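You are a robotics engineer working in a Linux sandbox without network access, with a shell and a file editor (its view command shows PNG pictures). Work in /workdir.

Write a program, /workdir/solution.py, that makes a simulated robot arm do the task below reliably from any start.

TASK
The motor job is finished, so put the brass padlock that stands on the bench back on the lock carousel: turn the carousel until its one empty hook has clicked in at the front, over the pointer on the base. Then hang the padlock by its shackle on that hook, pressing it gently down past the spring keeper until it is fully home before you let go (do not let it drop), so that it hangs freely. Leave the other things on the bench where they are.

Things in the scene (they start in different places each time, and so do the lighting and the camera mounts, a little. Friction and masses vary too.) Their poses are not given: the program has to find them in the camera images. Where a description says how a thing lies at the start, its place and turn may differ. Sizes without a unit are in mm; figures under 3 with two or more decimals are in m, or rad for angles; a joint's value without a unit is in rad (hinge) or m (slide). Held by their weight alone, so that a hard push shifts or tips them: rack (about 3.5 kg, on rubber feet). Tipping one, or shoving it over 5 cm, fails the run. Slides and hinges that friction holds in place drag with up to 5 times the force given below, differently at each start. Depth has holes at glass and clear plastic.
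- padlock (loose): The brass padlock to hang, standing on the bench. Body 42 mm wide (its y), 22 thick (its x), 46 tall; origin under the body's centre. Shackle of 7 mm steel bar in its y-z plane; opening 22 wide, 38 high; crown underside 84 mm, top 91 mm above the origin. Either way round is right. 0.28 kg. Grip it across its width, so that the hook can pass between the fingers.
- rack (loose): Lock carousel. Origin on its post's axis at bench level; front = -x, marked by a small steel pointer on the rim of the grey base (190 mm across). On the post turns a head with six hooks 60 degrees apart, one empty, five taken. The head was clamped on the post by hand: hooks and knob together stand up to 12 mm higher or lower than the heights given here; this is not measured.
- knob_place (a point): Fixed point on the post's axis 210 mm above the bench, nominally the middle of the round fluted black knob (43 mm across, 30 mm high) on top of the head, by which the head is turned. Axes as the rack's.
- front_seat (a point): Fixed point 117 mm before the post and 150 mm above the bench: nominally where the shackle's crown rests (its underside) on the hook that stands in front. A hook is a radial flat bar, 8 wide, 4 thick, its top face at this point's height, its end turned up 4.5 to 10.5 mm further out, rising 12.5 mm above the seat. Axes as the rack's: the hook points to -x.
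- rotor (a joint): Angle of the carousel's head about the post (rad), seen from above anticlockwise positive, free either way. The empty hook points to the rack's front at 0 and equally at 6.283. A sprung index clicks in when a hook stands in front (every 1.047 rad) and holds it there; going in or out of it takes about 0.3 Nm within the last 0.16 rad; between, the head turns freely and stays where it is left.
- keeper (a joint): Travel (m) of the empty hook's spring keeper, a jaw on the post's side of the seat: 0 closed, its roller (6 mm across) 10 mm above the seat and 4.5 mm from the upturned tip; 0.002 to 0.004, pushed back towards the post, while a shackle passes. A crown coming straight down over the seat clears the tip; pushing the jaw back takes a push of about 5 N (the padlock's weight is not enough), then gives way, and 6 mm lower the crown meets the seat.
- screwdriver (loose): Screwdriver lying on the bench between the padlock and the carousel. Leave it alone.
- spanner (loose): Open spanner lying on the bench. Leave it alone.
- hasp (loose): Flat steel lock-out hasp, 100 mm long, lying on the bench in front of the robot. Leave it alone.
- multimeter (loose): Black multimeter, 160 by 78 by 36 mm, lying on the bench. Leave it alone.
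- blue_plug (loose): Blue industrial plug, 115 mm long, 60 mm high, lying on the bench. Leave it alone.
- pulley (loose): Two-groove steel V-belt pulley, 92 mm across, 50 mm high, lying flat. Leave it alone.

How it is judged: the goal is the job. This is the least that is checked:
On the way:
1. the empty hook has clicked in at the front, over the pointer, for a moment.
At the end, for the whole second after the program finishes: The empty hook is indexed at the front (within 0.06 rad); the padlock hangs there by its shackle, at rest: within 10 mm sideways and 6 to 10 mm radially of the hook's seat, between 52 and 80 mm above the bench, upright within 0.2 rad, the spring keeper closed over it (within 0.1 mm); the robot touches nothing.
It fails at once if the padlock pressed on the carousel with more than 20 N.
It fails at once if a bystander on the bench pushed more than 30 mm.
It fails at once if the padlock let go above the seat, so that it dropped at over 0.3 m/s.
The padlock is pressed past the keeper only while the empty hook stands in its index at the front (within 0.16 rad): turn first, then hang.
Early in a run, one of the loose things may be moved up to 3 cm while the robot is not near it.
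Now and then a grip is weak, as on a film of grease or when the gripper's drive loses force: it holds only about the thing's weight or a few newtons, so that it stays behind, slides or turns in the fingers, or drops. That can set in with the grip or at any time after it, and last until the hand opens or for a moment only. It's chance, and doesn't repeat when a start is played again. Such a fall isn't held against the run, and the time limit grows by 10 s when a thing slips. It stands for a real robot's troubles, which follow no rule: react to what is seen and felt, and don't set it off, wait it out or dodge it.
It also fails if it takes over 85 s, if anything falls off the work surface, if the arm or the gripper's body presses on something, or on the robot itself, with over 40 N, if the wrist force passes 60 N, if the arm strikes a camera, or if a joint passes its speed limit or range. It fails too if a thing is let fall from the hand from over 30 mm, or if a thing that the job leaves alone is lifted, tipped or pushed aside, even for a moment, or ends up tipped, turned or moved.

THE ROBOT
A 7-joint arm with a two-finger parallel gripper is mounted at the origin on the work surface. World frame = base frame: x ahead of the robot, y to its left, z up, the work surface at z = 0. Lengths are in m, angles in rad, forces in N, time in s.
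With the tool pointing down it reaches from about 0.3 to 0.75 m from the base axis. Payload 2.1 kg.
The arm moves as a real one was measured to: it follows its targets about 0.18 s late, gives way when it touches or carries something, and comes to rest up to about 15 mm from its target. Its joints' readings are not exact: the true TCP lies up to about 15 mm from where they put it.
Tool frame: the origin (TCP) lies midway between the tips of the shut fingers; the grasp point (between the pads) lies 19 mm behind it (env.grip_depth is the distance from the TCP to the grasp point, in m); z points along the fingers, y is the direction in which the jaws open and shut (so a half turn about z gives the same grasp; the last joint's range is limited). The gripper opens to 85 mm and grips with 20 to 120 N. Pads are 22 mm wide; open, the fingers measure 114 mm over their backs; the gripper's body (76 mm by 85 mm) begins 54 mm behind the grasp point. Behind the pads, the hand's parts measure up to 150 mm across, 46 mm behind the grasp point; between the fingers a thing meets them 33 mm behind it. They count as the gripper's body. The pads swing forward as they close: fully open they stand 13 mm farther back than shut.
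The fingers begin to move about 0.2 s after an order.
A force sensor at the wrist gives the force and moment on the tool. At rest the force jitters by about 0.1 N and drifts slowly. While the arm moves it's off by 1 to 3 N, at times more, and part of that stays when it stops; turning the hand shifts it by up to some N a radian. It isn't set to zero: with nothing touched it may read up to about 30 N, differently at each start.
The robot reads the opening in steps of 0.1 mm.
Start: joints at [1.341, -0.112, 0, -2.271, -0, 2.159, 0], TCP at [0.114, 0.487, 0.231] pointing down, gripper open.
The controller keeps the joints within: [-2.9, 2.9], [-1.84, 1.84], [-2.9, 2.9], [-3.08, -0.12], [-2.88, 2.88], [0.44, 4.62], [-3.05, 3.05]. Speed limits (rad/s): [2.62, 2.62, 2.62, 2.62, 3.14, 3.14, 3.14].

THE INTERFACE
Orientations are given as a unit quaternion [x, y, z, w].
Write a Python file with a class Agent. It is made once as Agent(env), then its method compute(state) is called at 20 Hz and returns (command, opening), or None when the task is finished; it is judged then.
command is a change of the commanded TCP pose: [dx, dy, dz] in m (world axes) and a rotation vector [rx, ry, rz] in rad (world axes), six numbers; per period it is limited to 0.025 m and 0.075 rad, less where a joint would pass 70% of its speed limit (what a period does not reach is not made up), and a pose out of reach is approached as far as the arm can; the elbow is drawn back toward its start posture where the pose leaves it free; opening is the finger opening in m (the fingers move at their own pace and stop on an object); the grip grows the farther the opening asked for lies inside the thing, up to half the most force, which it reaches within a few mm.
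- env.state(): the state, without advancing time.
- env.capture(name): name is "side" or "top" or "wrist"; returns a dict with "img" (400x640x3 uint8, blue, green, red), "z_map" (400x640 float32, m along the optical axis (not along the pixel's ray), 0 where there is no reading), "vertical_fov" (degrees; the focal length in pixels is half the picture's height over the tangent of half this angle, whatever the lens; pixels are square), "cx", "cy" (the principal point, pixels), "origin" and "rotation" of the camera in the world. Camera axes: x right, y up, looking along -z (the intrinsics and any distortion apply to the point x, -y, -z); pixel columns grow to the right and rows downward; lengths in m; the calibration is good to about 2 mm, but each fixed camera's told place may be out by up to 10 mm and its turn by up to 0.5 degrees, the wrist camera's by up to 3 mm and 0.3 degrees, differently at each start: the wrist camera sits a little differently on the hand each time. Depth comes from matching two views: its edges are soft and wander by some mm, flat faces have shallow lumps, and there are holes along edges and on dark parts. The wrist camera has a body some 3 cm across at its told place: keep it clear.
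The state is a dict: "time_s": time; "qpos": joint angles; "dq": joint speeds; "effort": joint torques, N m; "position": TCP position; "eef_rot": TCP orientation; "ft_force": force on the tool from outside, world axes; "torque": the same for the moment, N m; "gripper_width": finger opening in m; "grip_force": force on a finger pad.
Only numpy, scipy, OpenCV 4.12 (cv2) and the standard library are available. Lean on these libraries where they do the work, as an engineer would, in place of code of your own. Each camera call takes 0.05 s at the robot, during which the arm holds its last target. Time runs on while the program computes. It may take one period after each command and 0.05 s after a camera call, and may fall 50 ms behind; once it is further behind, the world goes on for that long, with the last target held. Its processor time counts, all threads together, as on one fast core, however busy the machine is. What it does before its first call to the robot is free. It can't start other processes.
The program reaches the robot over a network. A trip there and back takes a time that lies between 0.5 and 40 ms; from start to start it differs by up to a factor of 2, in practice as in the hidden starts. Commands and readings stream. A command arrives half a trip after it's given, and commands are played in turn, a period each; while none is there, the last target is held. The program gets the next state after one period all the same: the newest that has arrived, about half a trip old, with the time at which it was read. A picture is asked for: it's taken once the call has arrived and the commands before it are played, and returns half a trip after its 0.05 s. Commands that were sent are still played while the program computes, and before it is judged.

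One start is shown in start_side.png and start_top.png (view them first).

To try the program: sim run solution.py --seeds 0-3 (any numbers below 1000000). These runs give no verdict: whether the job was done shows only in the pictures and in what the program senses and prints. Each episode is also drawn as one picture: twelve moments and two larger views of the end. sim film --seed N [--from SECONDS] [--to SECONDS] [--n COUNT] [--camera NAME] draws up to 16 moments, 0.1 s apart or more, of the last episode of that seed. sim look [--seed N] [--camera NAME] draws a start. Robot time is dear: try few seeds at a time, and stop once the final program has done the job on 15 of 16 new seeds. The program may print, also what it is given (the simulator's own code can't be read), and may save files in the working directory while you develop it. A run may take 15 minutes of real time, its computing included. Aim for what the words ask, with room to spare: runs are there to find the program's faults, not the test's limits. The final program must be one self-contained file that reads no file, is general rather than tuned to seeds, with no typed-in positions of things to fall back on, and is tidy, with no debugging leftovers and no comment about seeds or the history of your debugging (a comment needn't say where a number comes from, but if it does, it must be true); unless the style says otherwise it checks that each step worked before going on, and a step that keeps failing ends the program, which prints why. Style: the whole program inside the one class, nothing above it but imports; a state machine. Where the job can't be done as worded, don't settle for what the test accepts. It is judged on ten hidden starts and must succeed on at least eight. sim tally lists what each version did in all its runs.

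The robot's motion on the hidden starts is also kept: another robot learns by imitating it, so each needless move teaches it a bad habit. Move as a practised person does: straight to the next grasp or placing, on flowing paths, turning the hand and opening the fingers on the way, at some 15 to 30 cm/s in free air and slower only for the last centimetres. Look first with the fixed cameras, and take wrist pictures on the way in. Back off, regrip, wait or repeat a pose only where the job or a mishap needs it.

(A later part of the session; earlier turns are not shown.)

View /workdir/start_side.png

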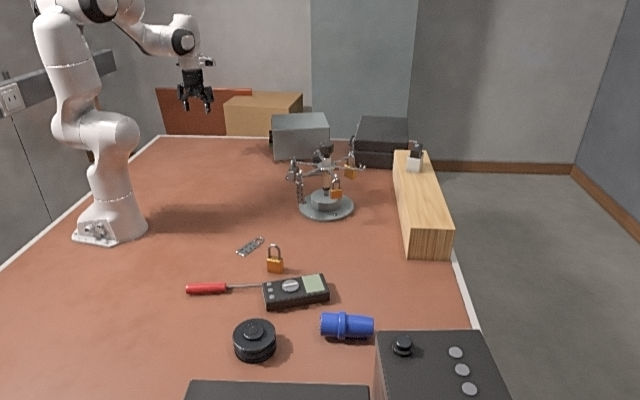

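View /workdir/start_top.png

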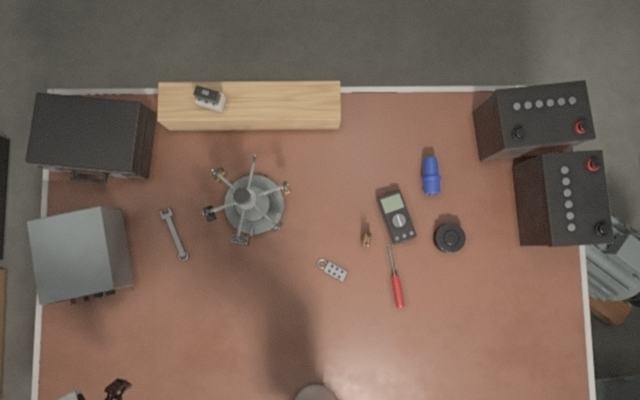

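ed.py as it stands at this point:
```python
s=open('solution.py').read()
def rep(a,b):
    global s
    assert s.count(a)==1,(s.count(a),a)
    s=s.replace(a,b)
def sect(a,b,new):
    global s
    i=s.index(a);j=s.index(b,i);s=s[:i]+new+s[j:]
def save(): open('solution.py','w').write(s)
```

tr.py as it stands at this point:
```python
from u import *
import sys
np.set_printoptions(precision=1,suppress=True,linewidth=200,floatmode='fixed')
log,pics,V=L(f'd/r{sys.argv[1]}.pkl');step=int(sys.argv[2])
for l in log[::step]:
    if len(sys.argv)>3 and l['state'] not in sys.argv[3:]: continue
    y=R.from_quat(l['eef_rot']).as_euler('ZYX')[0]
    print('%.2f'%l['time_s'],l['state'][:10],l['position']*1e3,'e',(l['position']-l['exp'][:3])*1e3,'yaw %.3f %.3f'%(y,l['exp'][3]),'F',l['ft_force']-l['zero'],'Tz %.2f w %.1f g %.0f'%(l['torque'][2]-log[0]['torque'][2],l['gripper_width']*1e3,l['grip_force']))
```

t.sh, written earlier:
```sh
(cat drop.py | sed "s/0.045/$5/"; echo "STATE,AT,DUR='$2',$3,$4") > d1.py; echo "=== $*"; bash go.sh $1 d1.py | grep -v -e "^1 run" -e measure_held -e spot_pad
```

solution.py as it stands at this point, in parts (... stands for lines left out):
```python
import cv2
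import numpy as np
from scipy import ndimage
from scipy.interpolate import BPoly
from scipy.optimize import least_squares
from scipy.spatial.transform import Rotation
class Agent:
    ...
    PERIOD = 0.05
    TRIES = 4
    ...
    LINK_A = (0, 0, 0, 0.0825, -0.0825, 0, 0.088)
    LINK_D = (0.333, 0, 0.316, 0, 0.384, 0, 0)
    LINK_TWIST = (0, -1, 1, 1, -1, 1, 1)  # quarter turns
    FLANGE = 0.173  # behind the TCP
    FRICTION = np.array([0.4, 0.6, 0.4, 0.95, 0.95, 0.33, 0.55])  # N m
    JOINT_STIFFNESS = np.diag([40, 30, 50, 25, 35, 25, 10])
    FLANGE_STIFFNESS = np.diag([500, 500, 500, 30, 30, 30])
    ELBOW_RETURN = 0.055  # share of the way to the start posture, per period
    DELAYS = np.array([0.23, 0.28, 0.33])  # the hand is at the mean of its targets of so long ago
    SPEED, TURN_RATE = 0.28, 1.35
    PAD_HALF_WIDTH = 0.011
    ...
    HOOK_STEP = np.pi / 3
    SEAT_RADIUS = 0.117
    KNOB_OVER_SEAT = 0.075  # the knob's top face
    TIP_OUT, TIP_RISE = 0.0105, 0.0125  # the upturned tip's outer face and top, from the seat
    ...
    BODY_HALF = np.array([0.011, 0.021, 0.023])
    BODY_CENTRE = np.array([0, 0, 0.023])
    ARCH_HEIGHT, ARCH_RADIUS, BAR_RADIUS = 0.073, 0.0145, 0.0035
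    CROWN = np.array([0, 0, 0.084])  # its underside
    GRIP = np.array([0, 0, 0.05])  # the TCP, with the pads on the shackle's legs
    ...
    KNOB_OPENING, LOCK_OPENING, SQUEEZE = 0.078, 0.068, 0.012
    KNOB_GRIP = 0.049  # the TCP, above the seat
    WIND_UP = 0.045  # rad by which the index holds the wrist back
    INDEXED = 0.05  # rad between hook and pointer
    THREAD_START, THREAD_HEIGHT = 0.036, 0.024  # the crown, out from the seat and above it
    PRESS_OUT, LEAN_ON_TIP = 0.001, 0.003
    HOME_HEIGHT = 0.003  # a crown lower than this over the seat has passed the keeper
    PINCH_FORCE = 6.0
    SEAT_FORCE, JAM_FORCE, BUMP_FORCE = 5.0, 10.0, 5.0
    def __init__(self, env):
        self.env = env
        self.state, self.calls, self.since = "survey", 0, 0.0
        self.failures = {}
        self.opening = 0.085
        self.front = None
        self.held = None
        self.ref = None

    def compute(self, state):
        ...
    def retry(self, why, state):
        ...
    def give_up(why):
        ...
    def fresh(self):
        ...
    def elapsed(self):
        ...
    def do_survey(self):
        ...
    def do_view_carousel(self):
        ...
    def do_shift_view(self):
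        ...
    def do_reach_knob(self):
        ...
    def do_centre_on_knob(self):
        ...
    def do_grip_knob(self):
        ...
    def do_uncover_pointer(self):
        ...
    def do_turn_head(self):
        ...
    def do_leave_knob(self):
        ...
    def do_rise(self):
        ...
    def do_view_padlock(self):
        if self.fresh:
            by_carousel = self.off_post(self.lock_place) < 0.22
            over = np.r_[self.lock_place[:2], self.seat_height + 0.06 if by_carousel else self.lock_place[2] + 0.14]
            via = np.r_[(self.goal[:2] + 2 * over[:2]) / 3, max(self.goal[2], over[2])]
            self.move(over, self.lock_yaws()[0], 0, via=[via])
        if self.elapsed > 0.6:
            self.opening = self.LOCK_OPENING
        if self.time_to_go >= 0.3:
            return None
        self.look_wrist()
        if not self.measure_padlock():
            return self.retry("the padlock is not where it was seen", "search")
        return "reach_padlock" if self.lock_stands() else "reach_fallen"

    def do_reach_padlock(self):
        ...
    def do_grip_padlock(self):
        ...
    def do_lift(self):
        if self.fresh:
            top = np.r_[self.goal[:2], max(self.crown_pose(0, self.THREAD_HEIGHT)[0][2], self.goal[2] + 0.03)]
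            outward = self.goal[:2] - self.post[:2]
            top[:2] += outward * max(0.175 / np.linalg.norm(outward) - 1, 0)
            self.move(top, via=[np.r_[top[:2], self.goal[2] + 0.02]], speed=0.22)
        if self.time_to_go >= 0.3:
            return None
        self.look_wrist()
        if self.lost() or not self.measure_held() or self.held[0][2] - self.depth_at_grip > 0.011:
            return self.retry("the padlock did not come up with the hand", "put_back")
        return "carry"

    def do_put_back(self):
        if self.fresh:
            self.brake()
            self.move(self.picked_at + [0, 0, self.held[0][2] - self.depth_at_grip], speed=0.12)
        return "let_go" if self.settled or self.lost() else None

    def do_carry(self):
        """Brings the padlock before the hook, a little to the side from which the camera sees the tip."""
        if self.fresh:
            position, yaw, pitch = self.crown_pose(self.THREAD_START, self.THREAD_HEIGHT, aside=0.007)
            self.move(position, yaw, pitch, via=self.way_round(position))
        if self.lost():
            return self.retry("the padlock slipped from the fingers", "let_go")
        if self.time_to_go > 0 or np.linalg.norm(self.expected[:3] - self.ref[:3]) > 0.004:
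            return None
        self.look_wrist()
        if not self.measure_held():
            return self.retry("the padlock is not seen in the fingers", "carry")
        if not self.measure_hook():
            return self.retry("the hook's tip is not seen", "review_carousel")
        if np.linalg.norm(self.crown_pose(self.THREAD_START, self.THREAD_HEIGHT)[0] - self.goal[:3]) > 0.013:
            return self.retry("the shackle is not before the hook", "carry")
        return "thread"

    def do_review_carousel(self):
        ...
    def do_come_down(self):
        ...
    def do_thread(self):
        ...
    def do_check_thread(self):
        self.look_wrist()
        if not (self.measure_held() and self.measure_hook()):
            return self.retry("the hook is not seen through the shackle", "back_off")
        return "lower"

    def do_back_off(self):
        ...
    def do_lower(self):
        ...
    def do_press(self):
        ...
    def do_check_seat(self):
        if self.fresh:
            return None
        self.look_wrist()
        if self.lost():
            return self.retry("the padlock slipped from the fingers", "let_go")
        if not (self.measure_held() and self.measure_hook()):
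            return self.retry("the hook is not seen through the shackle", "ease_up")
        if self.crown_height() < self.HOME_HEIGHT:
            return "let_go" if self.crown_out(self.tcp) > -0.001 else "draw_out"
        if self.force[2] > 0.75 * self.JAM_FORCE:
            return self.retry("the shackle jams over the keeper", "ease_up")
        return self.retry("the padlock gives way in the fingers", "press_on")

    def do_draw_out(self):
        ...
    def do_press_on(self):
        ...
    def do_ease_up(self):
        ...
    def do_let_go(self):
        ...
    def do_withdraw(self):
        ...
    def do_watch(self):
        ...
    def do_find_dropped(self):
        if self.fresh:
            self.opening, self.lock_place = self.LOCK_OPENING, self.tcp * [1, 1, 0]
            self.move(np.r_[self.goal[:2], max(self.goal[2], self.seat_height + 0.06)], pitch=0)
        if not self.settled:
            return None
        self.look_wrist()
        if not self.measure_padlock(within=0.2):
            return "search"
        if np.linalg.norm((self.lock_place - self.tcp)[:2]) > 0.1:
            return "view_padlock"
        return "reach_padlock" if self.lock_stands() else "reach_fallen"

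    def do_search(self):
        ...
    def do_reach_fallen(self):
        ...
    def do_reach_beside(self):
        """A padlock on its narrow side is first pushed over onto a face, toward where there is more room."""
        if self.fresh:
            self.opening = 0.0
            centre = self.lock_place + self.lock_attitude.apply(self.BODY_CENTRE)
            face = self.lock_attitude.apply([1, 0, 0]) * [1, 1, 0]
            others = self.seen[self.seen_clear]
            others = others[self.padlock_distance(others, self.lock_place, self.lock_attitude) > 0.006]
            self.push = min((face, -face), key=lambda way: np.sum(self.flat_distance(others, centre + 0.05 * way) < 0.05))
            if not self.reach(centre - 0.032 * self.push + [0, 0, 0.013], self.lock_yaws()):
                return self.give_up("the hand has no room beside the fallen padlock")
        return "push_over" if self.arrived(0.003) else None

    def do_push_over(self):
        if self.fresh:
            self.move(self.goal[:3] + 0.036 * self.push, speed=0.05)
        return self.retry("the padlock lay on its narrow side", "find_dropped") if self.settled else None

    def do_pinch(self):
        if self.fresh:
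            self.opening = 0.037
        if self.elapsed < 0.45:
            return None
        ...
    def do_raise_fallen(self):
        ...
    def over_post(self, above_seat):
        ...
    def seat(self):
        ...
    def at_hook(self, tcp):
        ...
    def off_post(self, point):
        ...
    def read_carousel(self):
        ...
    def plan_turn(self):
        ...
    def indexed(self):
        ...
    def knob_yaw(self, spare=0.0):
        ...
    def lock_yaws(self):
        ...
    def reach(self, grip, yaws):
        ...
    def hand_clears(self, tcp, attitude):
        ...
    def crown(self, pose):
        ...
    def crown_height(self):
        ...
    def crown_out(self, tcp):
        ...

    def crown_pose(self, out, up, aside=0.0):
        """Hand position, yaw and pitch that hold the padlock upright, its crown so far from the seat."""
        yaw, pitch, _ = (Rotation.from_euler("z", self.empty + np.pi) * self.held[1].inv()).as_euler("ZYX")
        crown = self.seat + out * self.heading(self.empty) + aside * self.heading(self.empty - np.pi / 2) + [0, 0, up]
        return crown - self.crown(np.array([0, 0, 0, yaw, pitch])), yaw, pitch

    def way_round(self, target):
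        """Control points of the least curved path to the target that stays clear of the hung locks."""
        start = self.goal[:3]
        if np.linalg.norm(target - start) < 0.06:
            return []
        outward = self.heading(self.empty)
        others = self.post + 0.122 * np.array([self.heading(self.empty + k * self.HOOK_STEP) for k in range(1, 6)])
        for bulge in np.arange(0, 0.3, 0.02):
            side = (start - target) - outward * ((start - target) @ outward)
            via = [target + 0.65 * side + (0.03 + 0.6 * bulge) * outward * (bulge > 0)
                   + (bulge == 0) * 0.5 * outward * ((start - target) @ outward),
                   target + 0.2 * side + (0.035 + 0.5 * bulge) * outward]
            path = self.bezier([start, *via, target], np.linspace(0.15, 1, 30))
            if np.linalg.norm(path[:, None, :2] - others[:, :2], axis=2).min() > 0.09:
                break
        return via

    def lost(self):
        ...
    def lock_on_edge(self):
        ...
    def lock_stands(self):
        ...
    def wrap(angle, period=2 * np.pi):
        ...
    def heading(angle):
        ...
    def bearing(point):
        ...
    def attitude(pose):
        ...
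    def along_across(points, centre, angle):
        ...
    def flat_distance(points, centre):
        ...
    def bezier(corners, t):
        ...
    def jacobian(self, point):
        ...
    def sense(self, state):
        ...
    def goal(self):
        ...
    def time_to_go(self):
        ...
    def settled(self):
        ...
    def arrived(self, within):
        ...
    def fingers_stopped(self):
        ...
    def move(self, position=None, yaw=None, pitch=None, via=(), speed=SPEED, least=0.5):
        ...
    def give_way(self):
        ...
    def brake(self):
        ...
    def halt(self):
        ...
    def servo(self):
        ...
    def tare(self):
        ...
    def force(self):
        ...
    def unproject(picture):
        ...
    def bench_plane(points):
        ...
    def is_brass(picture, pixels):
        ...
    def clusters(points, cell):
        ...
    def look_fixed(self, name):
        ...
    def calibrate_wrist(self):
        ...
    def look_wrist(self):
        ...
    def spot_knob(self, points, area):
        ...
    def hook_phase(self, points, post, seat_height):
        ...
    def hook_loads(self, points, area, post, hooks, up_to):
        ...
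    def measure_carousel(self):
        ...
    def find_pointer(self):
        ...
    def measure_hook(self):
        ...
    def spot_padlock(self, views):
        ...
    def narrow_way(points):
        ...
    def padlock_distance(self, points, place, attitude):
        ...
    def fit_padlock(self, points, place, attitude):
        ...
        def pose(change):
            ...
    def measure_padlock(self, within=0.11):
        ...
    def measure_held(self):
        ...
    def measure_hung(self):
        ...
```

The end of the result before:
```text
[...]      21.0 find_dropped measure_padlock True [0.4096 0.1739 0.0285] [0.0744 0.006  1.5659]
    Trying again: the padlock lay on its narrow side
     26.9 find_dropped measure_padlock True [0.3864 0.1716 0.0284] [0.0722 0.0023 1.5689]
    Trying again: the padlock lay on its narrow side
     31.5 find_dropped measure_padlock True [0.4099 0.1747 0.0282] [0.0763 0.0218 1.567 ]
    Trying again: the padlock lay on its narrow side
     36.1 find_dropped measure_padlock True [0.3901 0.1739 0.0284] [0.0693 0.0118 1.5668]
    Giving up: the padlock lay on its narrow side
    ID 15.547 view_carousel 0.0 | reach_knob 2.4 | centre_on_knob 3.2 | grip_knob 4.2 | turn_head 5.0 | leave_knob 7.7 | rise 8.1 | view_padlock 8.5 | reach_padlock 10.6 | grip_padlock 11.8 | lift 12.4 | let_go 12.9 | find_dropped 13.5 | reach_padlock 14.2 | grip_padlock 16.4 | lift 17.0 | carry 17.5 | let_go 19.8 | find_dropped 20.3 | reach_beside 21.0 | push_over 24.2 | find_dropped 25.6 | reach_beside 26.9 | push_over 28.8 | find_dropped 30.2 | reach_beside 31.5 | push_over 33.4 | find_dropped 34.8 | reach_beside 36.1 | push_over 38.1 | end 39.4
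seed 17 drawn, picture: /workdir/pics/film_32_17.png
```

```bash
cd /workdir; python3 - <<'E'
from ed import *
rep('''self.reach(centre - 0.032 * self.push + [0, 0, 0.013],''','''self.reach(centre - 0.032 * self.push + [0, 0, 0.003],''')
rep('''    def do_push_over(self):
        if self.fresh:
            self.move(self.goal[:3] + 0.036 * self.push, speed=0.05)
''','''    def do_push_over(self):
        """Pushes slantwise up, so that the pads' friction tips the padlock and does not hold it down."""
        if self.fresh:
            self.move(self.goal[:3] + 0.04 * self.push + [0, 0, 0.019], speed=0.05)
''')
rep('''        if not (self.measure_held() and self.measure_hook()):
            return self.retry("the hook is not seen through the shackle", "ease_up")
''','''        if not self.measure_held():
            return self.retry("the padlock is not seen in the fingers", "ease_up")
''')
rep('''        if not (self.measure_held() and self.measure_hook()):
            return self.retry("the hook is not seen through the shackle", "back_off")
''','''        if not self.measure_held():
            return self.retry("the padlock is not seen in the fingers", "ease_up")
        if self.crown_height() > self.TIP_RISE + 0.003 and not self.measure_hook():
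            return self.retry("the hook is not seen through the shackle", "back_off")
''')
rep('''"put_back")
        return "carry"
''','''"put_back")
        return "carry" if abs(self.ref[4]) < 0.1 else "set_aside"

    def do_set_aside(self):
        """A leaning hand cannot see the hook: stands the padlock where it was at first, to grip it anew."""
        if self.fresh:
            self.picked_at = self.first_place + [0, 0, self.GRIP[2]]
            over = np.r_[self.picked_at[:2], self.goal[2]]
            self.move(over, via=self.way_round(over, self.goal[:3])[::-1])
        return "put_back" if self.time_to_go == 0 or self.lost() else None
''')
rep("via=self.way_round(position))","via=self.way_round(self.goal[:3], position))")
sect("    def way_round(","    def lost(",'''    def way_round(self, start, target):
        """Control points of the least curved path to a place before the hook that clears the hung locks."""
        if np.linalg.norm(target - start) < 0.06:
            return []
        outward = self.heading(self.empty)
        out = (start - target) @ outward
        side = start - target - out * outward
        others = self.post + 0.122 * np.array([self.heading(self.empty + k * self.HOOK_STEP) for k in range(1, 6)])
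        for bulge in np.arange(0, 0.3, 0.01):
            via = [target + 0.65 * side + (0.6 * out + 2 * bulge) * outward,
                   target + 0.2 * side + (0.035 + 0.5 * bulge) * outward]
            path = self.bezier([start, *via, target], np.linspace(0.15, 1, 30))
            if np.linalg.norm(path[:, None, :2] - others[:, :2], axis=2).min() > 0.09:
                break
        return via

''')
rep('''"search")
        return "reach_padlock" if self.lock_stands() else "reach_fallen"
''','''"search")
        if self.first_place is None:
            self.first_place = self.lock_place
        return "reach_padlock" if self.lock_stands() else "reach_fallen"
''')
rep('''        self.held = None
        self.ref''','''        self.held = None
        self.first_place = None
        self.ref''')
save()
E
bash t.sh 12 thread 0.0 0.2 0.045; bash t.sh 14 press 0.0 1.3 0.045; bash t.sh 17 carry 1.7 0.2 0.040
```

```text
=== 12 thread 0.0 0.2 0.045
seed 12: ran (39.02 s, 0.39 s of it while the program computed)
  peaks (forces smoothed over 0.04 s; joint_speed as a share of its limit): {'wrist_N': 5.75, 'joint_speed': 0.45}
  printed:
     2.2 view_carousel measure_carousel True [0.5277 0.2806] 0.1462 2.964 -1.4149
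     3.0 reach_knob measure_carousel True [0.5277 0.2796] 0.1462 2.959 -1.412
     3.4 centre_on_knob measure_carousel True [0.528  0.2802] 0.1462 2.954 -1.4115
     4.2 grip_knob measure_carousel True [0.5279 0.2801] 0.1462 2.959 -1.4113
     7.1 leave_knob measure_carousel True [0.5275 0.2813] 0.1462 2.969 2.9437
     10.1 view_padlock measure_padlock True [ 0.5899 -0.3411  0.0098] [2.5466 0.0023 0.0017]
     15.8 carry measure_hook True [413.9798 309.2471 154.9942] [38.3744  4.6663 21.588 ]
    Trying again: the padlock slipped from the fingers
     17.9 withdraw measure_hung False [ 175.8456 -650.1282  -61.2436] [2.5466 0.0023 0.0017]
    Trying again: the padlock is not on the hook
     18.5 find_dropped measure_padlock True [0.3726 0.2684 0.03  ] [-0.7278  0.0251  1.5653]
    Trying again: the padlock lay on its narrow side
     24.2 find_dropped measure_padlock True [0.3633 0.2766 0.0296] [-0.6499  0.0006  1.5646]
    Trying again: the padlock lay on its narrow side
     29.1 find_dropped measure_padlock True [0.3482 0.2893 0.0296] [-0.6258  0.0024  1.5655]
    Trying again: the padlock lay on its narrow side
     34.0 find_dropped measure_padlock True [0.3369 0.2983 0.0299] [-0.5987  0.0006  1.5754]
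    Giving up: the padlock lay on its narrow side
    ID 4.904 view_carousel 0.0 | reach_knob 2.2 | centre_on_knob 3.0 | grip_knob 3.4 | turn_head 4.2 | leave_knob 6.7 | rise 7.1 | view_padlock 7.5 | reach_padlock 10.1 | grip_padlock 11.3 | lift 11.9 | carry 12.5 | thread 15.8 | let_go 16.6 | withdraw 17.1 | find_dropped 17.9 | reach_beside 18.5 | push_over 21.4 | find_dropped 22.9 | reach_beside 24.2 | push_over 26.2 | find_dropped 27.8 | reach_beside 29.1 | push_over 31.2 | find_dropped 32.7 | reach_beside 34.0 | push_over 36.2 | end 37.7
seed 12 drawn, picture: /workdir/pics/film_33_12.png
=== 14 press 0.0 1.3 0.045
seed 14: ran (24.28 s)
  peaks (forces smoothed over 0.04 s; joint_speed as a share of its limit): {'wrist_N': 14.73, 'joint_speed': 0.45}
  printed:
     2.8 view_carousel measure_carousel True [0.5766 0.0623] 0.1531 -2.904 0.4502
     3.5 reach_knob measure_carousel True [0.5768 0.0615] 0.1532 -2.899 0.4545
     3.9 centre_on_knob measure_carousel True [0.5773 0.0621] 0.1532 -2.894 0.455
     4.6 grip_knob measure_carousel True [0.5628 0.0666] 0.1532 -2.899 0.4535
    Trying again: the fingers did not close squarely on the knob
     5.1 leave_knob measure_carousel True [0.5627 0.0666] 0.1532 -2.894 0.4553
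    Trying again: the empty hook has not clicked in at the front
     5.8 reach_knob measure_carousel True [0.5627 0.0668] 0.1532 -2.894 0.4535
     6.1 centre_on_knob measure_carousel True [0.5625 0.0668] 0.1533 -2.894 0.4532
     6.8 grip_knob measure_carousel True [0.5627 0.0669] 0.1532 -2.889 0.4534
     10.4 leave_knob measure_carousel True [0.5631 0.0651] 0.1532 -2.914 -2.8806
     12.2 view_padlock measure_padlock True [ 0.6354 -0.1952  0.0088] [-1.6957 -0.0028 -0.01  ]
     16.7 carry measure_hook True [449.3631  39.7586 160.4709] [45.1477  4.6823 26.0773]
     18.0 check_thread measure_hook True [449.9414  39.1025 160.8353] [ 3.7706 -0.5578 22.5467]
    Trying again: the padlock gives way in the fingers
     22.8 withdraw measure_hung True [-1.1837 -1.3496 -0.2117] [-2.8694 -0.0003 -0.0063]
     22.9 watch measure_hung True [-1.3944 -1.346  -0.0625] [-2.8689  0.0015  0.006 ]
    The padlock hangs on the front hook.
    ID 7.676 view_carousel 0.0 | reach_knob 2.8 | centre_on_knob 3.5 | grip_knob 3.9 | leave_knob 4.6 | reach_knob 5.1 | centre_on_knob 5.8 | grip_knob 6.1 | turn_head 6.8 | leave_knob 10.0 | rise 10.4 | view_padlock 10.8 | reach_padlock 12.2 | grip_padlock 13.4 | lift 14.1 | carry 14.7 | thread 16.7 | lower 18.0 | press 18.9 | check_seat 19.9 | press 19.9 | check_seat 21.0 | let_go 21.1 | withdraw 21.4 | watch 22.8 | end 22.9
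seed 14 drawn, picture: /workdir/pics/film_34_14.png
=== 17 carry 1.7 0.2 0.040
seed 17: ran (41.23 s, 0.18 s of it while the program computed)
  peaks (forces smoothed over 0.04 s; joint_speed as a share of its limit): {'wrist_N': 7.1, 'joint_speed': 0.45}
  printed:
     2.4 view_carousel measure_carousel True [0.5633 0.2169] 0.1435 3.0741 -0.59
     3.2 reach_knob measure_carousel True [0.5634 0.2154] 0.1435 3.0741 -0.5903
     3.5 centre_on_knob measure_carousel True [0.5782 0.232 ] 0.1435 3.0641 -0.588
    Trying again: the carousel has been moved
     4.2 centre_on_knob measure_carousel True [0.5784 0.2316] 0.1435 3.059 -0.5865
     5.0 grip_knob measure_carousel True [0.5788 0.2315] 0.1435 3.054 -0.5897
     8.1 leave_knob measure_carousel True [0.5794 0.2335] 0.1435 3.0891 3.0581
     10.6 view_padlock measure_padlock True [ 0.5125 -0.2282  0.0078] [ 2.7952 -0.0067  0.001 ]
    Trying again: the padlock slipped from the fingers
     16.4 find_dropped measure_padlock True [0.4042 0.1735 0.0286] [-0.1744  0.0124  1.5697]
    Trying again: the padlock lay on its narrow side
     21.7 find_dropped measure_padlock True [0.3659 0.1789 0.0184] [-3.0617  1.5704 -1.3146]
    Trying again: the padlock had fallen over
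     30.8 find_dropped measure_padlock True [0.3725 0.1985 0.0073] [-1.7115  0.0013  0.0048]
     35.4 carry measure_hook True [463.186  247.8526 151.2934] [40.8081 -0.8696 23.3867]
     36.5 check_thread measure_hook True [463.2384 247.2111 151.6033] [ 6.2473 -1.2262 22.627 ]
     39.7 withdraw measure_hung True [-1.3292 -1.6671 -0.3149] [3.0609 0.0029 0.0083]
     39.8 watch measure_hung True [-1.1027 -1.5818 -0.3846] [3.0569 0.0036 0.0111]
    The padlock hangs on the front hook.
    ID 15.547 view_carousel 0.0 | reach_knob 2.4 | centre_on_knob 3.2 | grip_knob 4.2 | turn_head 5.0 | leave_knob 7.7 | rise 8.1 | view_padlock 8.5 | reach_padlock 10.6 | grip_padlock 11.8 | lift 12.4 | carry 12.9 | let_go 15.2 | find_dropped 15.7 | reach_beside 16.4 | push_over 18.9 | find_dropped 20.4 | reach_fallen 21.7 | pinch 25.2 | raise_fallen 26.9 | let_go 29.3 | find_dropped 29.6 | reach_padlock 30.8 | grip_padlock 32.5 | lift 33.1 | carry 33.6 | thread 35.4 | lower 36.5 | press 37.5 | check_seat 38.1 | let_go 38.2 | withdraw 38.6 | watch 39.7 | end 39.8
seed 17 drawn, picture: /workdir/pics/film_35_17.png
```

```bash
cd /workdir; sim film --seed 12 --from 26.2 --to 28.4 --n 12 --camera wrist; python3 tr.py 4.904 3 push_over | sed -n 11,21p
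```

View /workdir/pics/part_2_12.png

```text
picture: /workdir/pics/part_2_12.png
26.25 push_over [372.9 237.4  32.9] e [-1.7 -1.7 -0.6] yaw -0.664 -0.650 F [ 0.7 -0.8  2.5] Tz 0.72 w 0.0 g 0
26.40 push_over [372.9 237.5  32.0] e [-2.0 -1.4 -0.8] yaw -0.664 -0.650 F [ 0.2 -0.9  2.4] Tz 0.72 w 0.0 g 0
26.55 push_over [372.2 238.8  32.0] e [-2.7 -0.2 -0.8] yaw -0.660 -0.650 F [ 0.6 -0.9  2.5] Tz 0.71 w 0.0 g 0
26.70 push_over [371.5 239.9  32.0] e [-2.5  0.2 -1.3] yaw -0.656 -0.650 F [ 0.2 -0.6  2.9] Tz 0.72 w 0.0 g 0
26.85 push_over [370.8 242.3  33.1] e [-0.5  0.6 -1.8] yaw -0.651 -0.650 F [ 0.7 -1.0  2.6] Tz 0.72 w 0.0 g 0
27.00 push_over [369.2 247.7  35.7] e [ 2.3  2.7 -1.8] yaw -0.646 -0.650 F [ 1.3 -1.3  2.3] Tz 0.67 w 0.0 g 0
27.15 push_over [365.4 253.8  38.8] e [ 3.8  4.8 -1.9] yaw -0.650 -0.650 F [ 1.3 -0.9  2.6] Tz 0.72 w 0.0 g 0
27.30 push_over [359.7 257.7  42.0] e [ 3.5  4.5 -1.9] yaw -0.653 -0.650 F [ 1.3 -1.2  2.3] Tz 0.71 w 0.0 g 0
27.45 push_over [353.9 260.7  45.4] e [ 3.0  3.5 -1.7] yaw -0.654 -0.650 F [ 0.6 -1.0  2.4] Tz 0.71 w 0.0 g 0
27.60 push_over [349.2 263.8  48.6] e [ 2.7  3.2 -1.2] yaw -0.655 -0.650 F [-0.0 -0.7  2.3] Tz 0.71 w 0.0 g 0
31.21 push_over [358.1 251.9  33.1] e [-2.6 -0.0  0.3] yaw -0.631 -0.626 F [ 0.5 -0.6  2.7] Tz 0.82 w 0.0 g 0
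```

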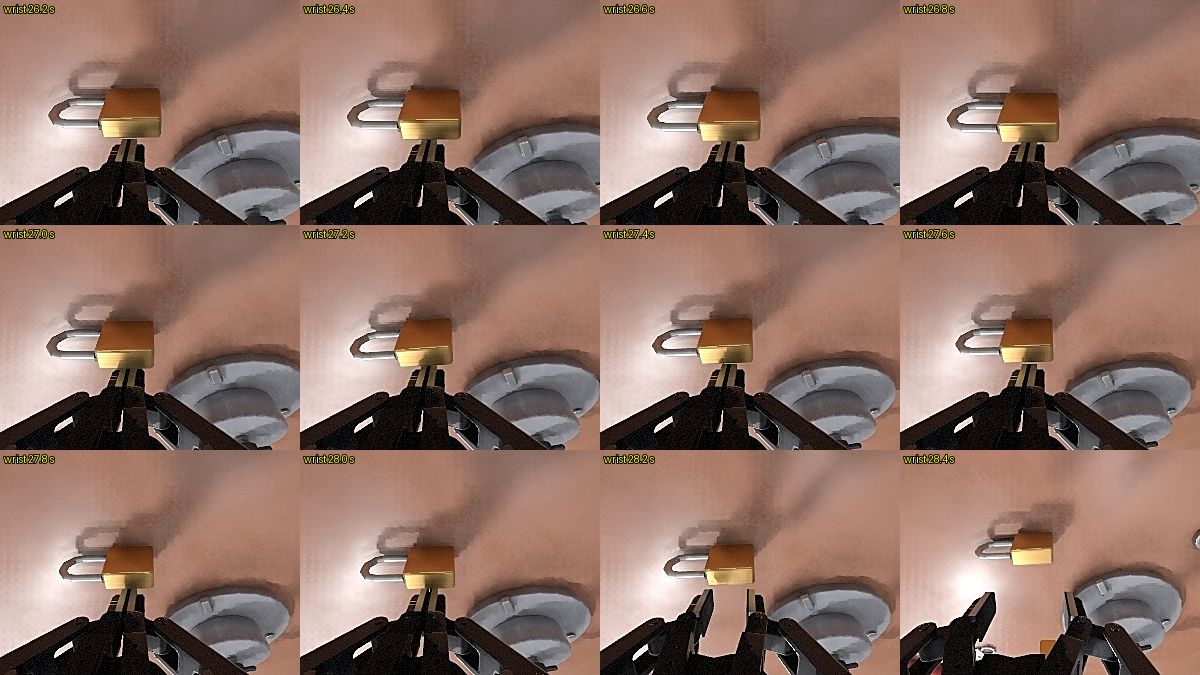

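```bash
cd /workdir; python3 - <<'E'
from ed import *
rep("centre - 0.032 * self.push + [0, 0, 0.003]","centre - 0.031 * self.push")
rep("0.04 * self.push + [0, 0, 0.019], speed=0.05","0.055 * self.push + [0, 0, 0.024], speed=0.06")
save()
E
bash t.sh 12 thread 0.0 0.2 0.045 | tail -n +11; sed -n 1,520p solution.py
```

```text
     15.8 carry measure_hook True [413.9798 309.2471 154.9942] [38.3744  4.6663 21.588 ]
    Trying again: the padlock slipped from the fingers
     17.9 withdraw measure_hung False [ 175.8456 -650.1282  -61.2436] [2.5466 0.0023 0.0017]
    Trying again: the padlock is not on the hook
     18.5 find_dropped measure_padlock True [0.3726 0.2684 0.03  ] [-0.7278  0.0251  1.5653]
    Trying again: the padlock lay on its narrow side
     24.5 find_dropped measure_padlock True [0.3553 0.2857 0.0297] [-0.6292  0.0049  1.5719]
    Trying again: the padlock lay on its narrow side
     29.8 find_dropped measure_padlock True [0.3802 0.2679 0.0296] [-0.6575  0.0258  1.5654]
    Giving up: the hand has no room beside the fallen padlock
    ID 4.904 view_carousel 0.0 | reach_knob 2.2 | centre_on_knob 3.0 | grip_knob 3.4 | turn_head 4.2 | leave_knob 6.7 | rise 7.1 | view_padlock 7.5 | reach_padlock 10.1 | grip_padlock 11.3 | lift 11.9 | carry 12.5 | thread 15.8 | let_go 16.6 | withdraw 17.1 | find_dropped 17.9 | reach_beside 18.5 | push_over 21.6 | find_dropped 23.2 | reach_beside 24.5 | push_over 26.8 | find_dropped 28.4 | end 29.8
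seed 12 drawn, picture: /workdir/pics/film_36_12.png
import cv2
import numpy as np
from scipy import ndimage
from scipy.interpolate import BPoly
from scipy.optimize import least_squares
from scipy.spatial.transform import Rotation


class Agent:
    """Turns the carousel's empty hook to the front and hangs the brass padlock on it.

    A state machine: each state is a method do_<state>, called once a period, that returns the
    next state's name, or None to stay; self.fresh is true on its first call.
    A hand pose is [x, y, z, yaw, pitch] of the TCP; at pitch 0 the fingers point straight down.
    """

    PERIOD = 0.05
    TRIES = 4

    # The arm: modified Denavit-Hartenberg table, and how its joints trail their targets.
    LINK_A = (0, 0, 0, 0.0825, -0.0825, 0, 0.088)
    LINK_D = (0.333, 0, 0.316, 0, 0.384, 0, 0)
    LINK_TWIST = (0, -1, 1, 1, -1, 1, 1)  # quarter turns
    FLANGE = 0.173  # behind the TCP
    FRICTION = np.array([0.4, 0.6, 0.4, 0.95, 0.95, 0.33, 0.55])  # N m
    JOINT_STIFFNESS = np.diag([40, 30, 50, 25, 35, 25, 10])
    FLANGE_STIFFNESS = np.diag([500, 500, 500, 30, 30, 30])
    ELBOW_RETURN = 0.055  # share of the way to the start posture, per period
    DELAYS = np.array([0.23, 0.28, 0.33])  # the hand is at the mean of its targets of so long ago
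    SPEED, TURN_RATE = 0.28, 1.35
    PAD_HALF_WIDTH = 0.011

    # The carousel.
    HOOK_STEP = np.pi / 3
    SEAT_RADIUS = 0.117
    KNOB_OVER_SEAT = 0.075  # the knob's top face
    TIP_OUT, TIP_RISE = 0.0105, 0.0125  # the upturned tip's outer face and top, from the seat

    # The padlock, in its own frame.
    BODY_HALF = np.array([0.011, 0.021, 0.023])
    BODY_CENTRE = np.array([0, 0, 0.023])
    ARCH_HEIGHT, ARCH_RADIUS, BAR_RADIUS = 0.073, 0.0145, 0.0035
    CROWN = np.array([0, 0, 0.084])  # its underside
    GRIP = np.array([0, 0, 0.05])  # the TCP, with the pads on the shackle's legs

    # How the job is done.
    KNOB_OPENING, LOCK_OPENING, SQUEEZE = 0.078, 0.068, 0.012
    KNOB_GRIP = 0.049  # the TCP, above the seat
    WIND_UP = 0.045  # rad by which the index holds the wrist back
    INDEXED = 0.05  # rad between hook and pointer
    THREAD_START, THREAD_HEIGHT = 0.036, 0.024  # the crown, out from the seat and above it
    PRESS_OUT, LEAN_ON_TIP = 0.001, 0.003
    HOME_HEIGHT = 0.003  # a crown lower than this over the seat has passed the keeper
    PINCH_FORCE = 6.0
    SEAT_FORCE, JAM_FORCE, BUMP_FORCE = 5.0, 10.0, 5.0

    def __init__(self, env):
        self.env = env
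        self.state, self.calls, self.since = "survey", 0, 0.0
        self.failures = {}
        self.opening = 0.085
        self.front = None
        self.held = None
        self.first_place = None
        self.ref = None

    def compute(self, state):
        self.sense(state)
        while self.state != "end":
            following = getattr(self, "do_" + self.state)()
            if following is None:
                self.calls += 1
                return self.servo(), self.opening
            self.state, self.calls, self.since = following, 0, self.now
        return None

    def retry(self, why, state):
        """Names the state that mends a failed step, or ends the program if it keeps failing."""
        self.failures[why] = self.failures.get(why, 0) + 1
        if self.failures[why] >= self.TRIES:
            return self.give_up(why)
        print("Trying again:", why)
        return state

    @staticmethod
    def give_up(why):
        print("Giving up:", why)
        return "end"

    @property
    def fresh(self):
        return self.calls == 0

    @property
    def elapsed(self):
        return self.now - self.since

    # ------------------------------------------------------------------ states: the carousel

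    def do_survey(self):
        views = [self.look_fixed("top"), self.look_fixed("side")]
        knobs = [self.spot_knob(points, area) for points, area, _ in views]
        if knobs[0] is None:
            return self.retry("the top camera does not show the carousel", "survey")
        self.post, self.seat_height = knobs[0] * [1, 1, 0], knobs[0][2] - self.KNOB_OVER_SEAT
        if not self.spot_padlock(views):
            return self.retry("the fixed cameras do not show the padlock", "survey")
        hooks = self.hook_phase(views[0][0], self.post, self.seat_height) + self.HOOK_STEP * np.arange(6)
        loads = sum(self.hook_loads(points, area, knob, hooks, self.seat_height + 0.03)
                    for (points, area, _), knob in zip(views, knobs) if knob is not None)
        self.empty = hooks[np.argmin(loads)]
        self.turn = 0.0
        self.plan_turn()
        self.calibrate_wrist()
        return "view_carousel"

    def do_view_carousel(self):
        if self.fresh:
            self.opening = self.KNOB_OPENING
            self.move(self.over_post(0.14), self.knob_yaw(), 0)
        if self.time_to_go >= 0.3:
            return None
        if not self.read_carousel():
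            return self.retry("the wrist camera does not show the carousel", "shift_view")
        return "rise" if self.indexed() else "reach_knob"

    def do_shift_view(self):
        self.move(self.over_post(0.14))
        self.move(yaw=self.goal[3] - np.copysign(0.45, self.goal[3]))
        return "view_carousel"

    def do_reach_knob(self):
        if self.fresh:
            self.move(np.r_[self.post[:2], self.goal[2]], self.knob_yaw(spare=0.5), speed=0.12)
            self.move(self.over_post(self.KNOB_GRIP), speed=0.18, least=self.time_to_go + 0.35)
        if self.time_to_go >= 0.3:
            return None
        if not self.read_carousel():
            return self.retry("the wrist camera does not show the carousel", "shift_view")
        if self.off_post(self.goal) > 0.008:
            self.halt()
            self.move(np.r_[self.goal[:2], self.seat_height + self.KNOB_OVER_SEAT + 0.01])
            return self.retry("the carousel has been moved", "reach_knob")
        return "centre_on_knob"

    def do_centre_on_knob(self):
        if self.fresh and self.off_post(self.goal) > 0.0025:
            self.move(self.over_post(self.KNOB_GRIP), speed=0.1)
        if self.time_to_go > 0 or np.linalg.norm(self.expected[:3] - self.ref[:3]) > 0.005:
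            return None
        if not self.read_carousel():
            return self.retry("the wrist camera does not show the carousel", "shift_view")
        if self.off_post(self.goal) > 0.005:
            return self.retry("the carousel has been moved", "centre_on_knob")
        return "grip_knob"

    def do_grip_knob(self):
        if self.opening != self.SQUEEZE:
            if self.arrived(0.0035):
                self.opening, self.since = self.SQUEEZE, self.now
            return None
        if self.width < 0.06:
            self.contact = True
            self.give_way()
        if not self.fingers_stopped():
            return None
        if not 0.036 < self.width < 0.048 or (self.read_carousel() and self.off_post(self.tcp) > 0.005):
            return self.retry("the fingers did not close squarely on the knob", "leave_knob")
        self.yaw_at_grip = self.yaw
        self.move(yaw=self.yaw + self.turn + np.copysign(self.WIND_UP, self.turn))
        return "turn_head" if self.front is not None else "uncover_pointer"

    def do_uncover_pointer(self):
        """A hook hid the pointer: it comes into view as the head turns, and the turn is set right."""
        self.give_way()
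        if abs(self.yaw - self.yaw_at_grip) < 0.3:
            return None
        self.look_wrist()
        self.find_pointer()
        self.plan_turn()
        self.brake()
        self.move(yaw=self.yaw_at_grip + self.turn + np.copysign(self.WIND_UP, self.turn))
        return "turn_head"

    def do_turn_head(self):
        """Turns until the hand itself, not just its target, has gone the whole way."""
        self.give_way()
        if self.time_to_go > 0:
            return None
        way, end_yaw = np.sign(self.turn), self.yaw_at_grip + self.turn
        if way * (end_yaw - self.yaw) < 0.02 or way * (self.ref[3] - end_yaw) > 0.2:
            self.empty, self.turn = self.empty + self.turn, 0.0
            return "leave_knob"
        if self.settled:
            self.move(yaw=self.goal[3] + way * 0.03, least=0)
        return None

    def do_leave_knob(self):
        self.opening = self.KNOB_OPENING
        if self.width < 0.06:
            return None
        self.contact = False
        if not self.read_carousel():
            return self.retry("the wrist camera does not show the carousel", "shift_view")
        if not self.indexed():
            return self.retry("the empty hook has not clicked in at the front", "reach_knob")
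        return "rise"

    def do_rise(self):
        if self.fresh:
            self.move(self.over_post(0.11))
        return "view_padlock" if self.time_to_go < 0.25 else None

    # ------------------------------------------------------------------ states: fetching the padlock

    def do_view_padlock(self):
        if self.fresh:
            by_carousel = self.off_post(self.lock_place) < 0.22
            over = np.r_[self.lock_place[:2], self.seat_height + 0.06 if by_carousel else self.lock_place[2] + 0.14]
            via = np.r_[(self.goal[:2] + 2 * over[:2]) / 3, max(self.goal[2], over[2])]
            self.move(over, self.lock_yaws()[0], 0, via=[via])
        if self.elapsed > 0.6:
            self.opening = self.LOCK_OPENING
        if self.time_to_go >= 0.3:
            return None
        self.look_wrist()
        if not self.measure_padlock():
            return self.retry("the padlock is not where it was seen", "search")
        if self.first_place is None:
            self.first_place = self.lock_place
        return "reach_padlock" if self.lock_stands() else "reach_fallen"

    def do_reach_padlock(self):
        if self.fresh:
            self.opening = self.LOCK_OPENING
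            if not self.reach(self.lock_place + self.lock_attitude.apply(self.GRIP), self.lock_yaws()):
                return self.give_up("the hand has no room to grip the padlock")
        return "grip_padlock" if self.arrived(0.005) else None

    def do_grip_padlock(self):
        self.opening = self.SQUEEZE
        if not self.fingers_stopped():
            return None
        if not 0.03 < self.width < 0.045:
            return self.retry("the fingers did not close on the padlock", "let_go")
        upright = self.attitude([0, 0, 0, 0, self.ref[4]]).inv()
        self.held = -upright.apply(self.GRIP), upright
        self.picked_at, self.depth_at_grip = self.tcp, self.held[0][2]
        return "check_thread" if self.at_hook(self.tcp) else "lift"

    def do_lift(self):
        if self.fresh:
            top = np.r_[self.goal[:2], max(self.crown_pose(0, self.THREAD_HEIGHT)[0][2], self.goal[2] + 0.03)]
            outward = self.goal[:2] - self.post[:2]
            top[:2] += outward * max(0.175 / np.linalg.norm(outward) - 1, 0)
            self.move(top, via=[np.r_[top[:2], self.goal[2] + 0.02]], speed=0.22)
        if self.time_to_go >= 0.3:
            return None
        self.look_wrist()
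        if self.lost() or not self.measure_held() or self.held[0][2] - self.depth_at_grip > 0.011:
            return self.retry("the padlock did not come up with the hand", "put_back")
        return "carry" if abs(self.ref[4]) < 0.1 else "set_aside"

    def do_set_aside(self):
        """A leaning hand cannot see the hook: stands the padlock where it was at first, to grip it anew."""
        if self.fresh:
            self.picked_at = self.first_place + [0, 0, self.GRIP[2]]
            over = np.r_[self.picked_at[:2], self.goal[2]]
            self.move(over, via=self.way_round(over, self.goal[:3])[::-1])
        return "put_back" if self.time_to_go == 0 or self.lost() else None

    def do_put_back(self):
        if self.fresh:
            self.brake()
            self.move(self.picked_at + [0, 0, self.held[0][2] - self.depth_at_grip], speed=0.12)
        return "let_go" if self.settled or self.lost() else None

    def do_carry(self):
        """Brings the padlock before the hook, a little to the side from which the camera sees the tip."""
        if self.fresh:
            position, yaw, pitch = self.crown_pose(self.THREAD_START, self.THREAD_HEIGHT, aside=0.007)
            self.move(position, yaw, pitch, via=self.way_round(self.goal[:3], position))
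        if self.lost():
            return self.retry("the padlock slipped from the fingers", "let_go")
        if self.time_to_go > 0 or np.linalg.norm(self.expected[:3] - self.ref[:3]) > 0.004:
            return None
        self.look_wrist()
        if not self.measure_held():
            return self.retry("the padlock is not seen in the fingers", "carry")
        if not self.measure_hook():
            return self.retry("the hook's tip is not seen", "review_carousel")
        if np.linalg.norm(self.crown_pose(self.THREAD_START, self.THREAD_HEIGHT)[0] - self.goal[:3]) > 0.013:
            return self.retry("the shackle is not before the hook", "carry")
        return "thread"

    def do_review_carousel(self):
        """Takes the padlock up over the carousel, to measure that anew."""
        if self.fresh:
            over = self.over_post(0.17) - 0.025 * self.heading(self.empty)
            self.move(over, *self.crown_pose(0, 0)[1:], via=[np.r_[self.goal[:2], over[2] + 0.02]] * 2)
        if self.lost():
            return self.retry("the padlock slipped from the fingers", "let_go")
        if not self.settled:
            return None
        if not self.read_carousel():
            return self.retry("the wrist camera does not show the carousel", "review_carousel")
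        if not self.indexed():
            return self.give_up("the empty hook has left the front")
        return "come_down"

    def do_come_down(self):
        if self.fresh:
            position, yaw, pitch = self.crown_pose(self.THREAD_START + 0.01, self.THREAD_HEIGHT)
            self.move(position, yaw, pitch, via=[np.r_[position[:2], self.goal[2] + 0.02]] * 2, speed=0.2)
        return "carry" if self.time_to_go < 0.2 else None

    # ------------------------------------------------------------------ states: hanging it

    def do_thread(self):
        if self.fresh:
            self.tare()
            self.move(*self.crown_pose(self.crown_out(self.goal[:3]), self.THREAD_HEIGHT))
            self.move(*self.crown_pose(self.PRESS_OUT, self.THREAD_HEIGHT), speed=0.06)
        if self.lost():
            return self.retry("the padlock slipped from the fingers", "let_go")
        if np.linalg.norm(self.force[:2]) > self.BUMP_FORCE:
            return self.retry("the padlock bumped into the hook", "back_off")
        return "check_thread" if self.time_to_go < 0.1 else None

    def do_check_thread(self):
        self.look_wrist()
        if not self.measure_held():
            return self.retry("the padlock is not seen in the fingers", "ease_up")
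        if self.crown_height() > self.TIP_RISE + 0.003 and not self.measure_hook():
            return self.retry("the hook is not seen through the shackle", "back_off")
        return "lower"

    def do_back_off(self):
        if self.fresh:
            self.halt()
            self.move(self.goal[:3] + 0.025 * self.heading(self.empty), speed=0.06)
        return "carry" if self.settled else None

    def do_lower(self):
        if self.fresh:
            self.move(*self.crown_pose(self.PRESS_OUT, self.crown(self.goal)[2] - self.seat_height))
            self.move(*self.crown_pose(self.PRESS_OUT, -0.03), speed=0.028)
        if self.lost():
            return self.retry("the padlock slipped from the fingers", "let_go")
        if self.crown_height() < self.TIP_RISE + 0.003:
            return "press"
        if self.elapsed < 0.4:
            self.tare()
        if self.force[2] > self.JAM_FORCE or self.settled:
            return self.retry("the padlock is stopped above the keeper", "ease_up")
        return None

    def do_press(self):
        """Presses the crown past the keeper onto the seat, keeping it against the tip, clear of the roller."""
        if self.fresh:
            self.contact = True
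            self.move(self.goal[:3] + self.LEAN_ON_TIP * self.heading(self.empty), least=0.6)
        if self.lost():
            return self.retry("the padlock slipped from the fingers", "let_go")
        height = self.crown_height()
        seated = height < self.HOME_HEIGHT and self.force[2] > self.SEAT_FORCE
        if seated or self.force[2] > self.JAM_FORCE or height < -0.008 or self.settled:
            self.halt()
            return "check_seat"
        return None

    def do_check_seat(self):
        if self.fresh:
            return None
        self.look_wrist()
        if self.lost():
            return self.retry("the padlock slipped from the fingers", "let_go")
        if not self.measure_held():
            return self.retry("the padlock is not seen in the fingers", "ease_up")
        if self.crown_height() < self.HOME_HEIGHT:
            return "let_go" if self.crown_out(self.tcp) > -0.001 else "draw_out"
        if self.force[2] > 0.75 * self.JAM_FORCE:
            return self.retry("the shackle jams over the keeper", "ease_up")
        return self.retry("the padlock gives way in the fingers", "press_on")

    def do_draw_out(self):
        """Slides the crown from under the keeper's roller."""
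        if self.fresh:
            self.move(np.r_[self.goal[:2], self.tcp[2] - 0.003] + 0.004 * self.heading(self.empty))
        return "let_go" if self.time_to_go == 0 else None

    def do_press_on(self):
        self.move(self.goal[:3] - [0, 0, 0.035], speed=0.025)
        self.move(self.goal[:3] - self.LEAN_ON_TIP * self.heading(self.empty), least=0.6)
        return "press"

    def do_ease_up(self):
        if self.fresh:
            self.halt()
            self.move(np.r_[self.goal[:2], self.tcp[2] + 0.005], speed=0.04)
        if not self.settled:
            return None
        self.contact = False
        return "check_thread"

    def do_let_go(self):
        if self.fresh:
            self.opening, self.held = self.LOCK_OPENING, None
            if self.contact:
                self.move(np.r_[self.goal[:2], self.tcp[2]])
            else:
                self.brake()
        if self.width < 0.045:
            return None
        self.contact = False
        return "withdraw" if self.at_hook(self.tcp) else "find_dropped"

    def do_withdraw(self):
        if self.fresh:
            self.move(np.r_[self.goal[:2], self.seat_height + 0.06], speed=0.2)
        if not self.settled:
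            return None
        self.look_wrist()
        if not self.measure_hung():
            return self.retry("the padlock is not on the hook", "find_dropped")
        if (self.lock_place + self.lock_attitude.apply(self.CROWN))[2] > self.seat_height + self.HOME_HEIGHT:
            return self.retry("the padlock rests on the keeper", "reach_padlock")
        return "watch"

    def do_watch(self):
        """Ends once two pictures in a row show the padlock in the same place."""
        if self.fresh:
            return None
        before = self.lock_place
        self.look_wrist()
        if self.measure_hung() and np.linalg.norm(self.lock_place - before) < 0.002:
            print("The padlock hangs on the front hook.")
            return "end"
        return self.give_up("the padlock does not come to rest") if self.elapsed > 8 else None

    # ------------------------------------------------------------------ states: a dropped padlock

    def do_find_dropped(self):
        if self.fresh:
            self.opening, self.lock_place = self.LOCK_OPENING, self.tcp * [1, 1, 0]
            self.move(np.r_[self.goal[:2], max(self.goal[2], self.seat_height + 0.06)], pitch=0)
        if not self.settled:
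            return None
        self.look_wrist()
        if not self.measure_padlock(within=0.2):
            return "search"
        if np.linalg.norm((self.lock_place - self.tcp)[:2]) > 0.1:
            return "view_padlock"
        return "reach_padlock" if self.lock_stands() else "reach_fallen"

    def do_search(self):
        """Takes the arm up and back, out of the fixed cameras' way."""
        if self.fresh:
            back = self.goal[:2] * 0.32 / np.linalg.norm(self.goal[:2])
            self.move(np.r_[back, 0.3], via=[np.r_[self.goal[:2], 0.3]])
        if not self.settled:
            return None
        if not self.spot_padlock([self.look_fixed("top"), self.look_fixed("side")]):
            return self.retry("the fixed cameras do not show the padlock", "search")
        return "view_padlock"

    def do_reach_fallen(self):
        """Goes for the shoulders of the shackle, on which the padlock can pivot between the pads."""
        if self.fresh:
            if self.lock_on_edge():
                return "reach_beside"
            self.opening = 0.052
            grip = self.lock_place + self.lock_attitude.apply([0, 0, self.ARCH_HEIGHT + 0.007])
            grip[2] = max(grip[2] - 0.012, self.bench)
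            if not self.reach(grip, self.lock_yaws()):
                return self.give_up("the hand has no room to grip the fallen padlock")
        return "pinch" if self.arrived(0.0015) else None

    def do_reach_beside(self):
        """A padlock on its narrow side is first pushed over onto a face, toward where there is more room."""
        if self.fresh:
            self.opening = 0.0
            centre = self.lock_place + self.lock_attitude.apply(self.BODY_CENTRE)
            face = self.lock_attitude.apply([1, 0, 0]) * [1, 1, 0]
            others = self.seen[self.seen_clear]
            others = others[self.padlock_distance(others, self.lock_place, self.lock_attitude) > 0.006]
            self.push = min((face, -face), key=lambda way: np.sum(self.flat_distance(others, centre + 0.05 * way) < 0.05))
            if not self.reach(centre - 0.031 * self.push, self.lock_yaws()):
                return self.give_up("the hand has no room beside the fallen padlock")
        return "push_over" if self.arrived(0.003) else None

    def do_push_over(self):
        """Pushes slantwise up, so that the pads' friction tips the padlock and does not hold it down."""
        if self.fresh:
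            self.move(self.goal[:3] + 0.055 * self.push + [0, 0, 0.024], speed=0.06)
        return self.retry("the padlock lay on its narrow side", "find_dropped") if self.settled else None

    def do_pinch(self):
        if self.fresh:
            self.opening = 0.037
        if self.elapsed < 0.45:
            return None
        if abs(self.grip_force - self.PINCH_FORCE) < 0.3 * self.PINCH_FORCE:
            return "raise_fallen"
        if self.elapsed > 4:
            return self.retry("the fingers did not pinch the shackle", "let_go")
        self.opening -= 0.00002 * np.clip(self.PINCH_FORCE - self.grip_force, -5, 5)
        return None

    def do_raise_fallen(self):
        """Leads the shackle on an arc about the edge of the padlock's foot, until the padlock stands."""
        if self.fresh:
            lying = self.lock_attitude.apply([0, 0, 1])
            toward = self.heading(np.arctan2(lying[1], lying[0]))
            radius, lead = np.hypot(self.ARCH_HEIGHT, self.BODY_HALF[0]), np.arctan2(self.BODY_HALF[0], self.ARCH_HEIGHT)
            angles = lead + np.linspace(np.arcsin(lying[2]), np.pi / 2, 4)
            arc = radius * (np.outer(np.cos(angles), toward) + np.outer(np.sin(angles), [0, 0, 1]))
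            tangents = radius * (np.outer(-np.sin(angles), toward) + np.outer(np.cos(angles), [0, 0, 1]))
            handle = 4 / 3 * np.tan((angles[-1] - angles[0]) / 4)
            centre = self.goal[:3] - arc[0]
```

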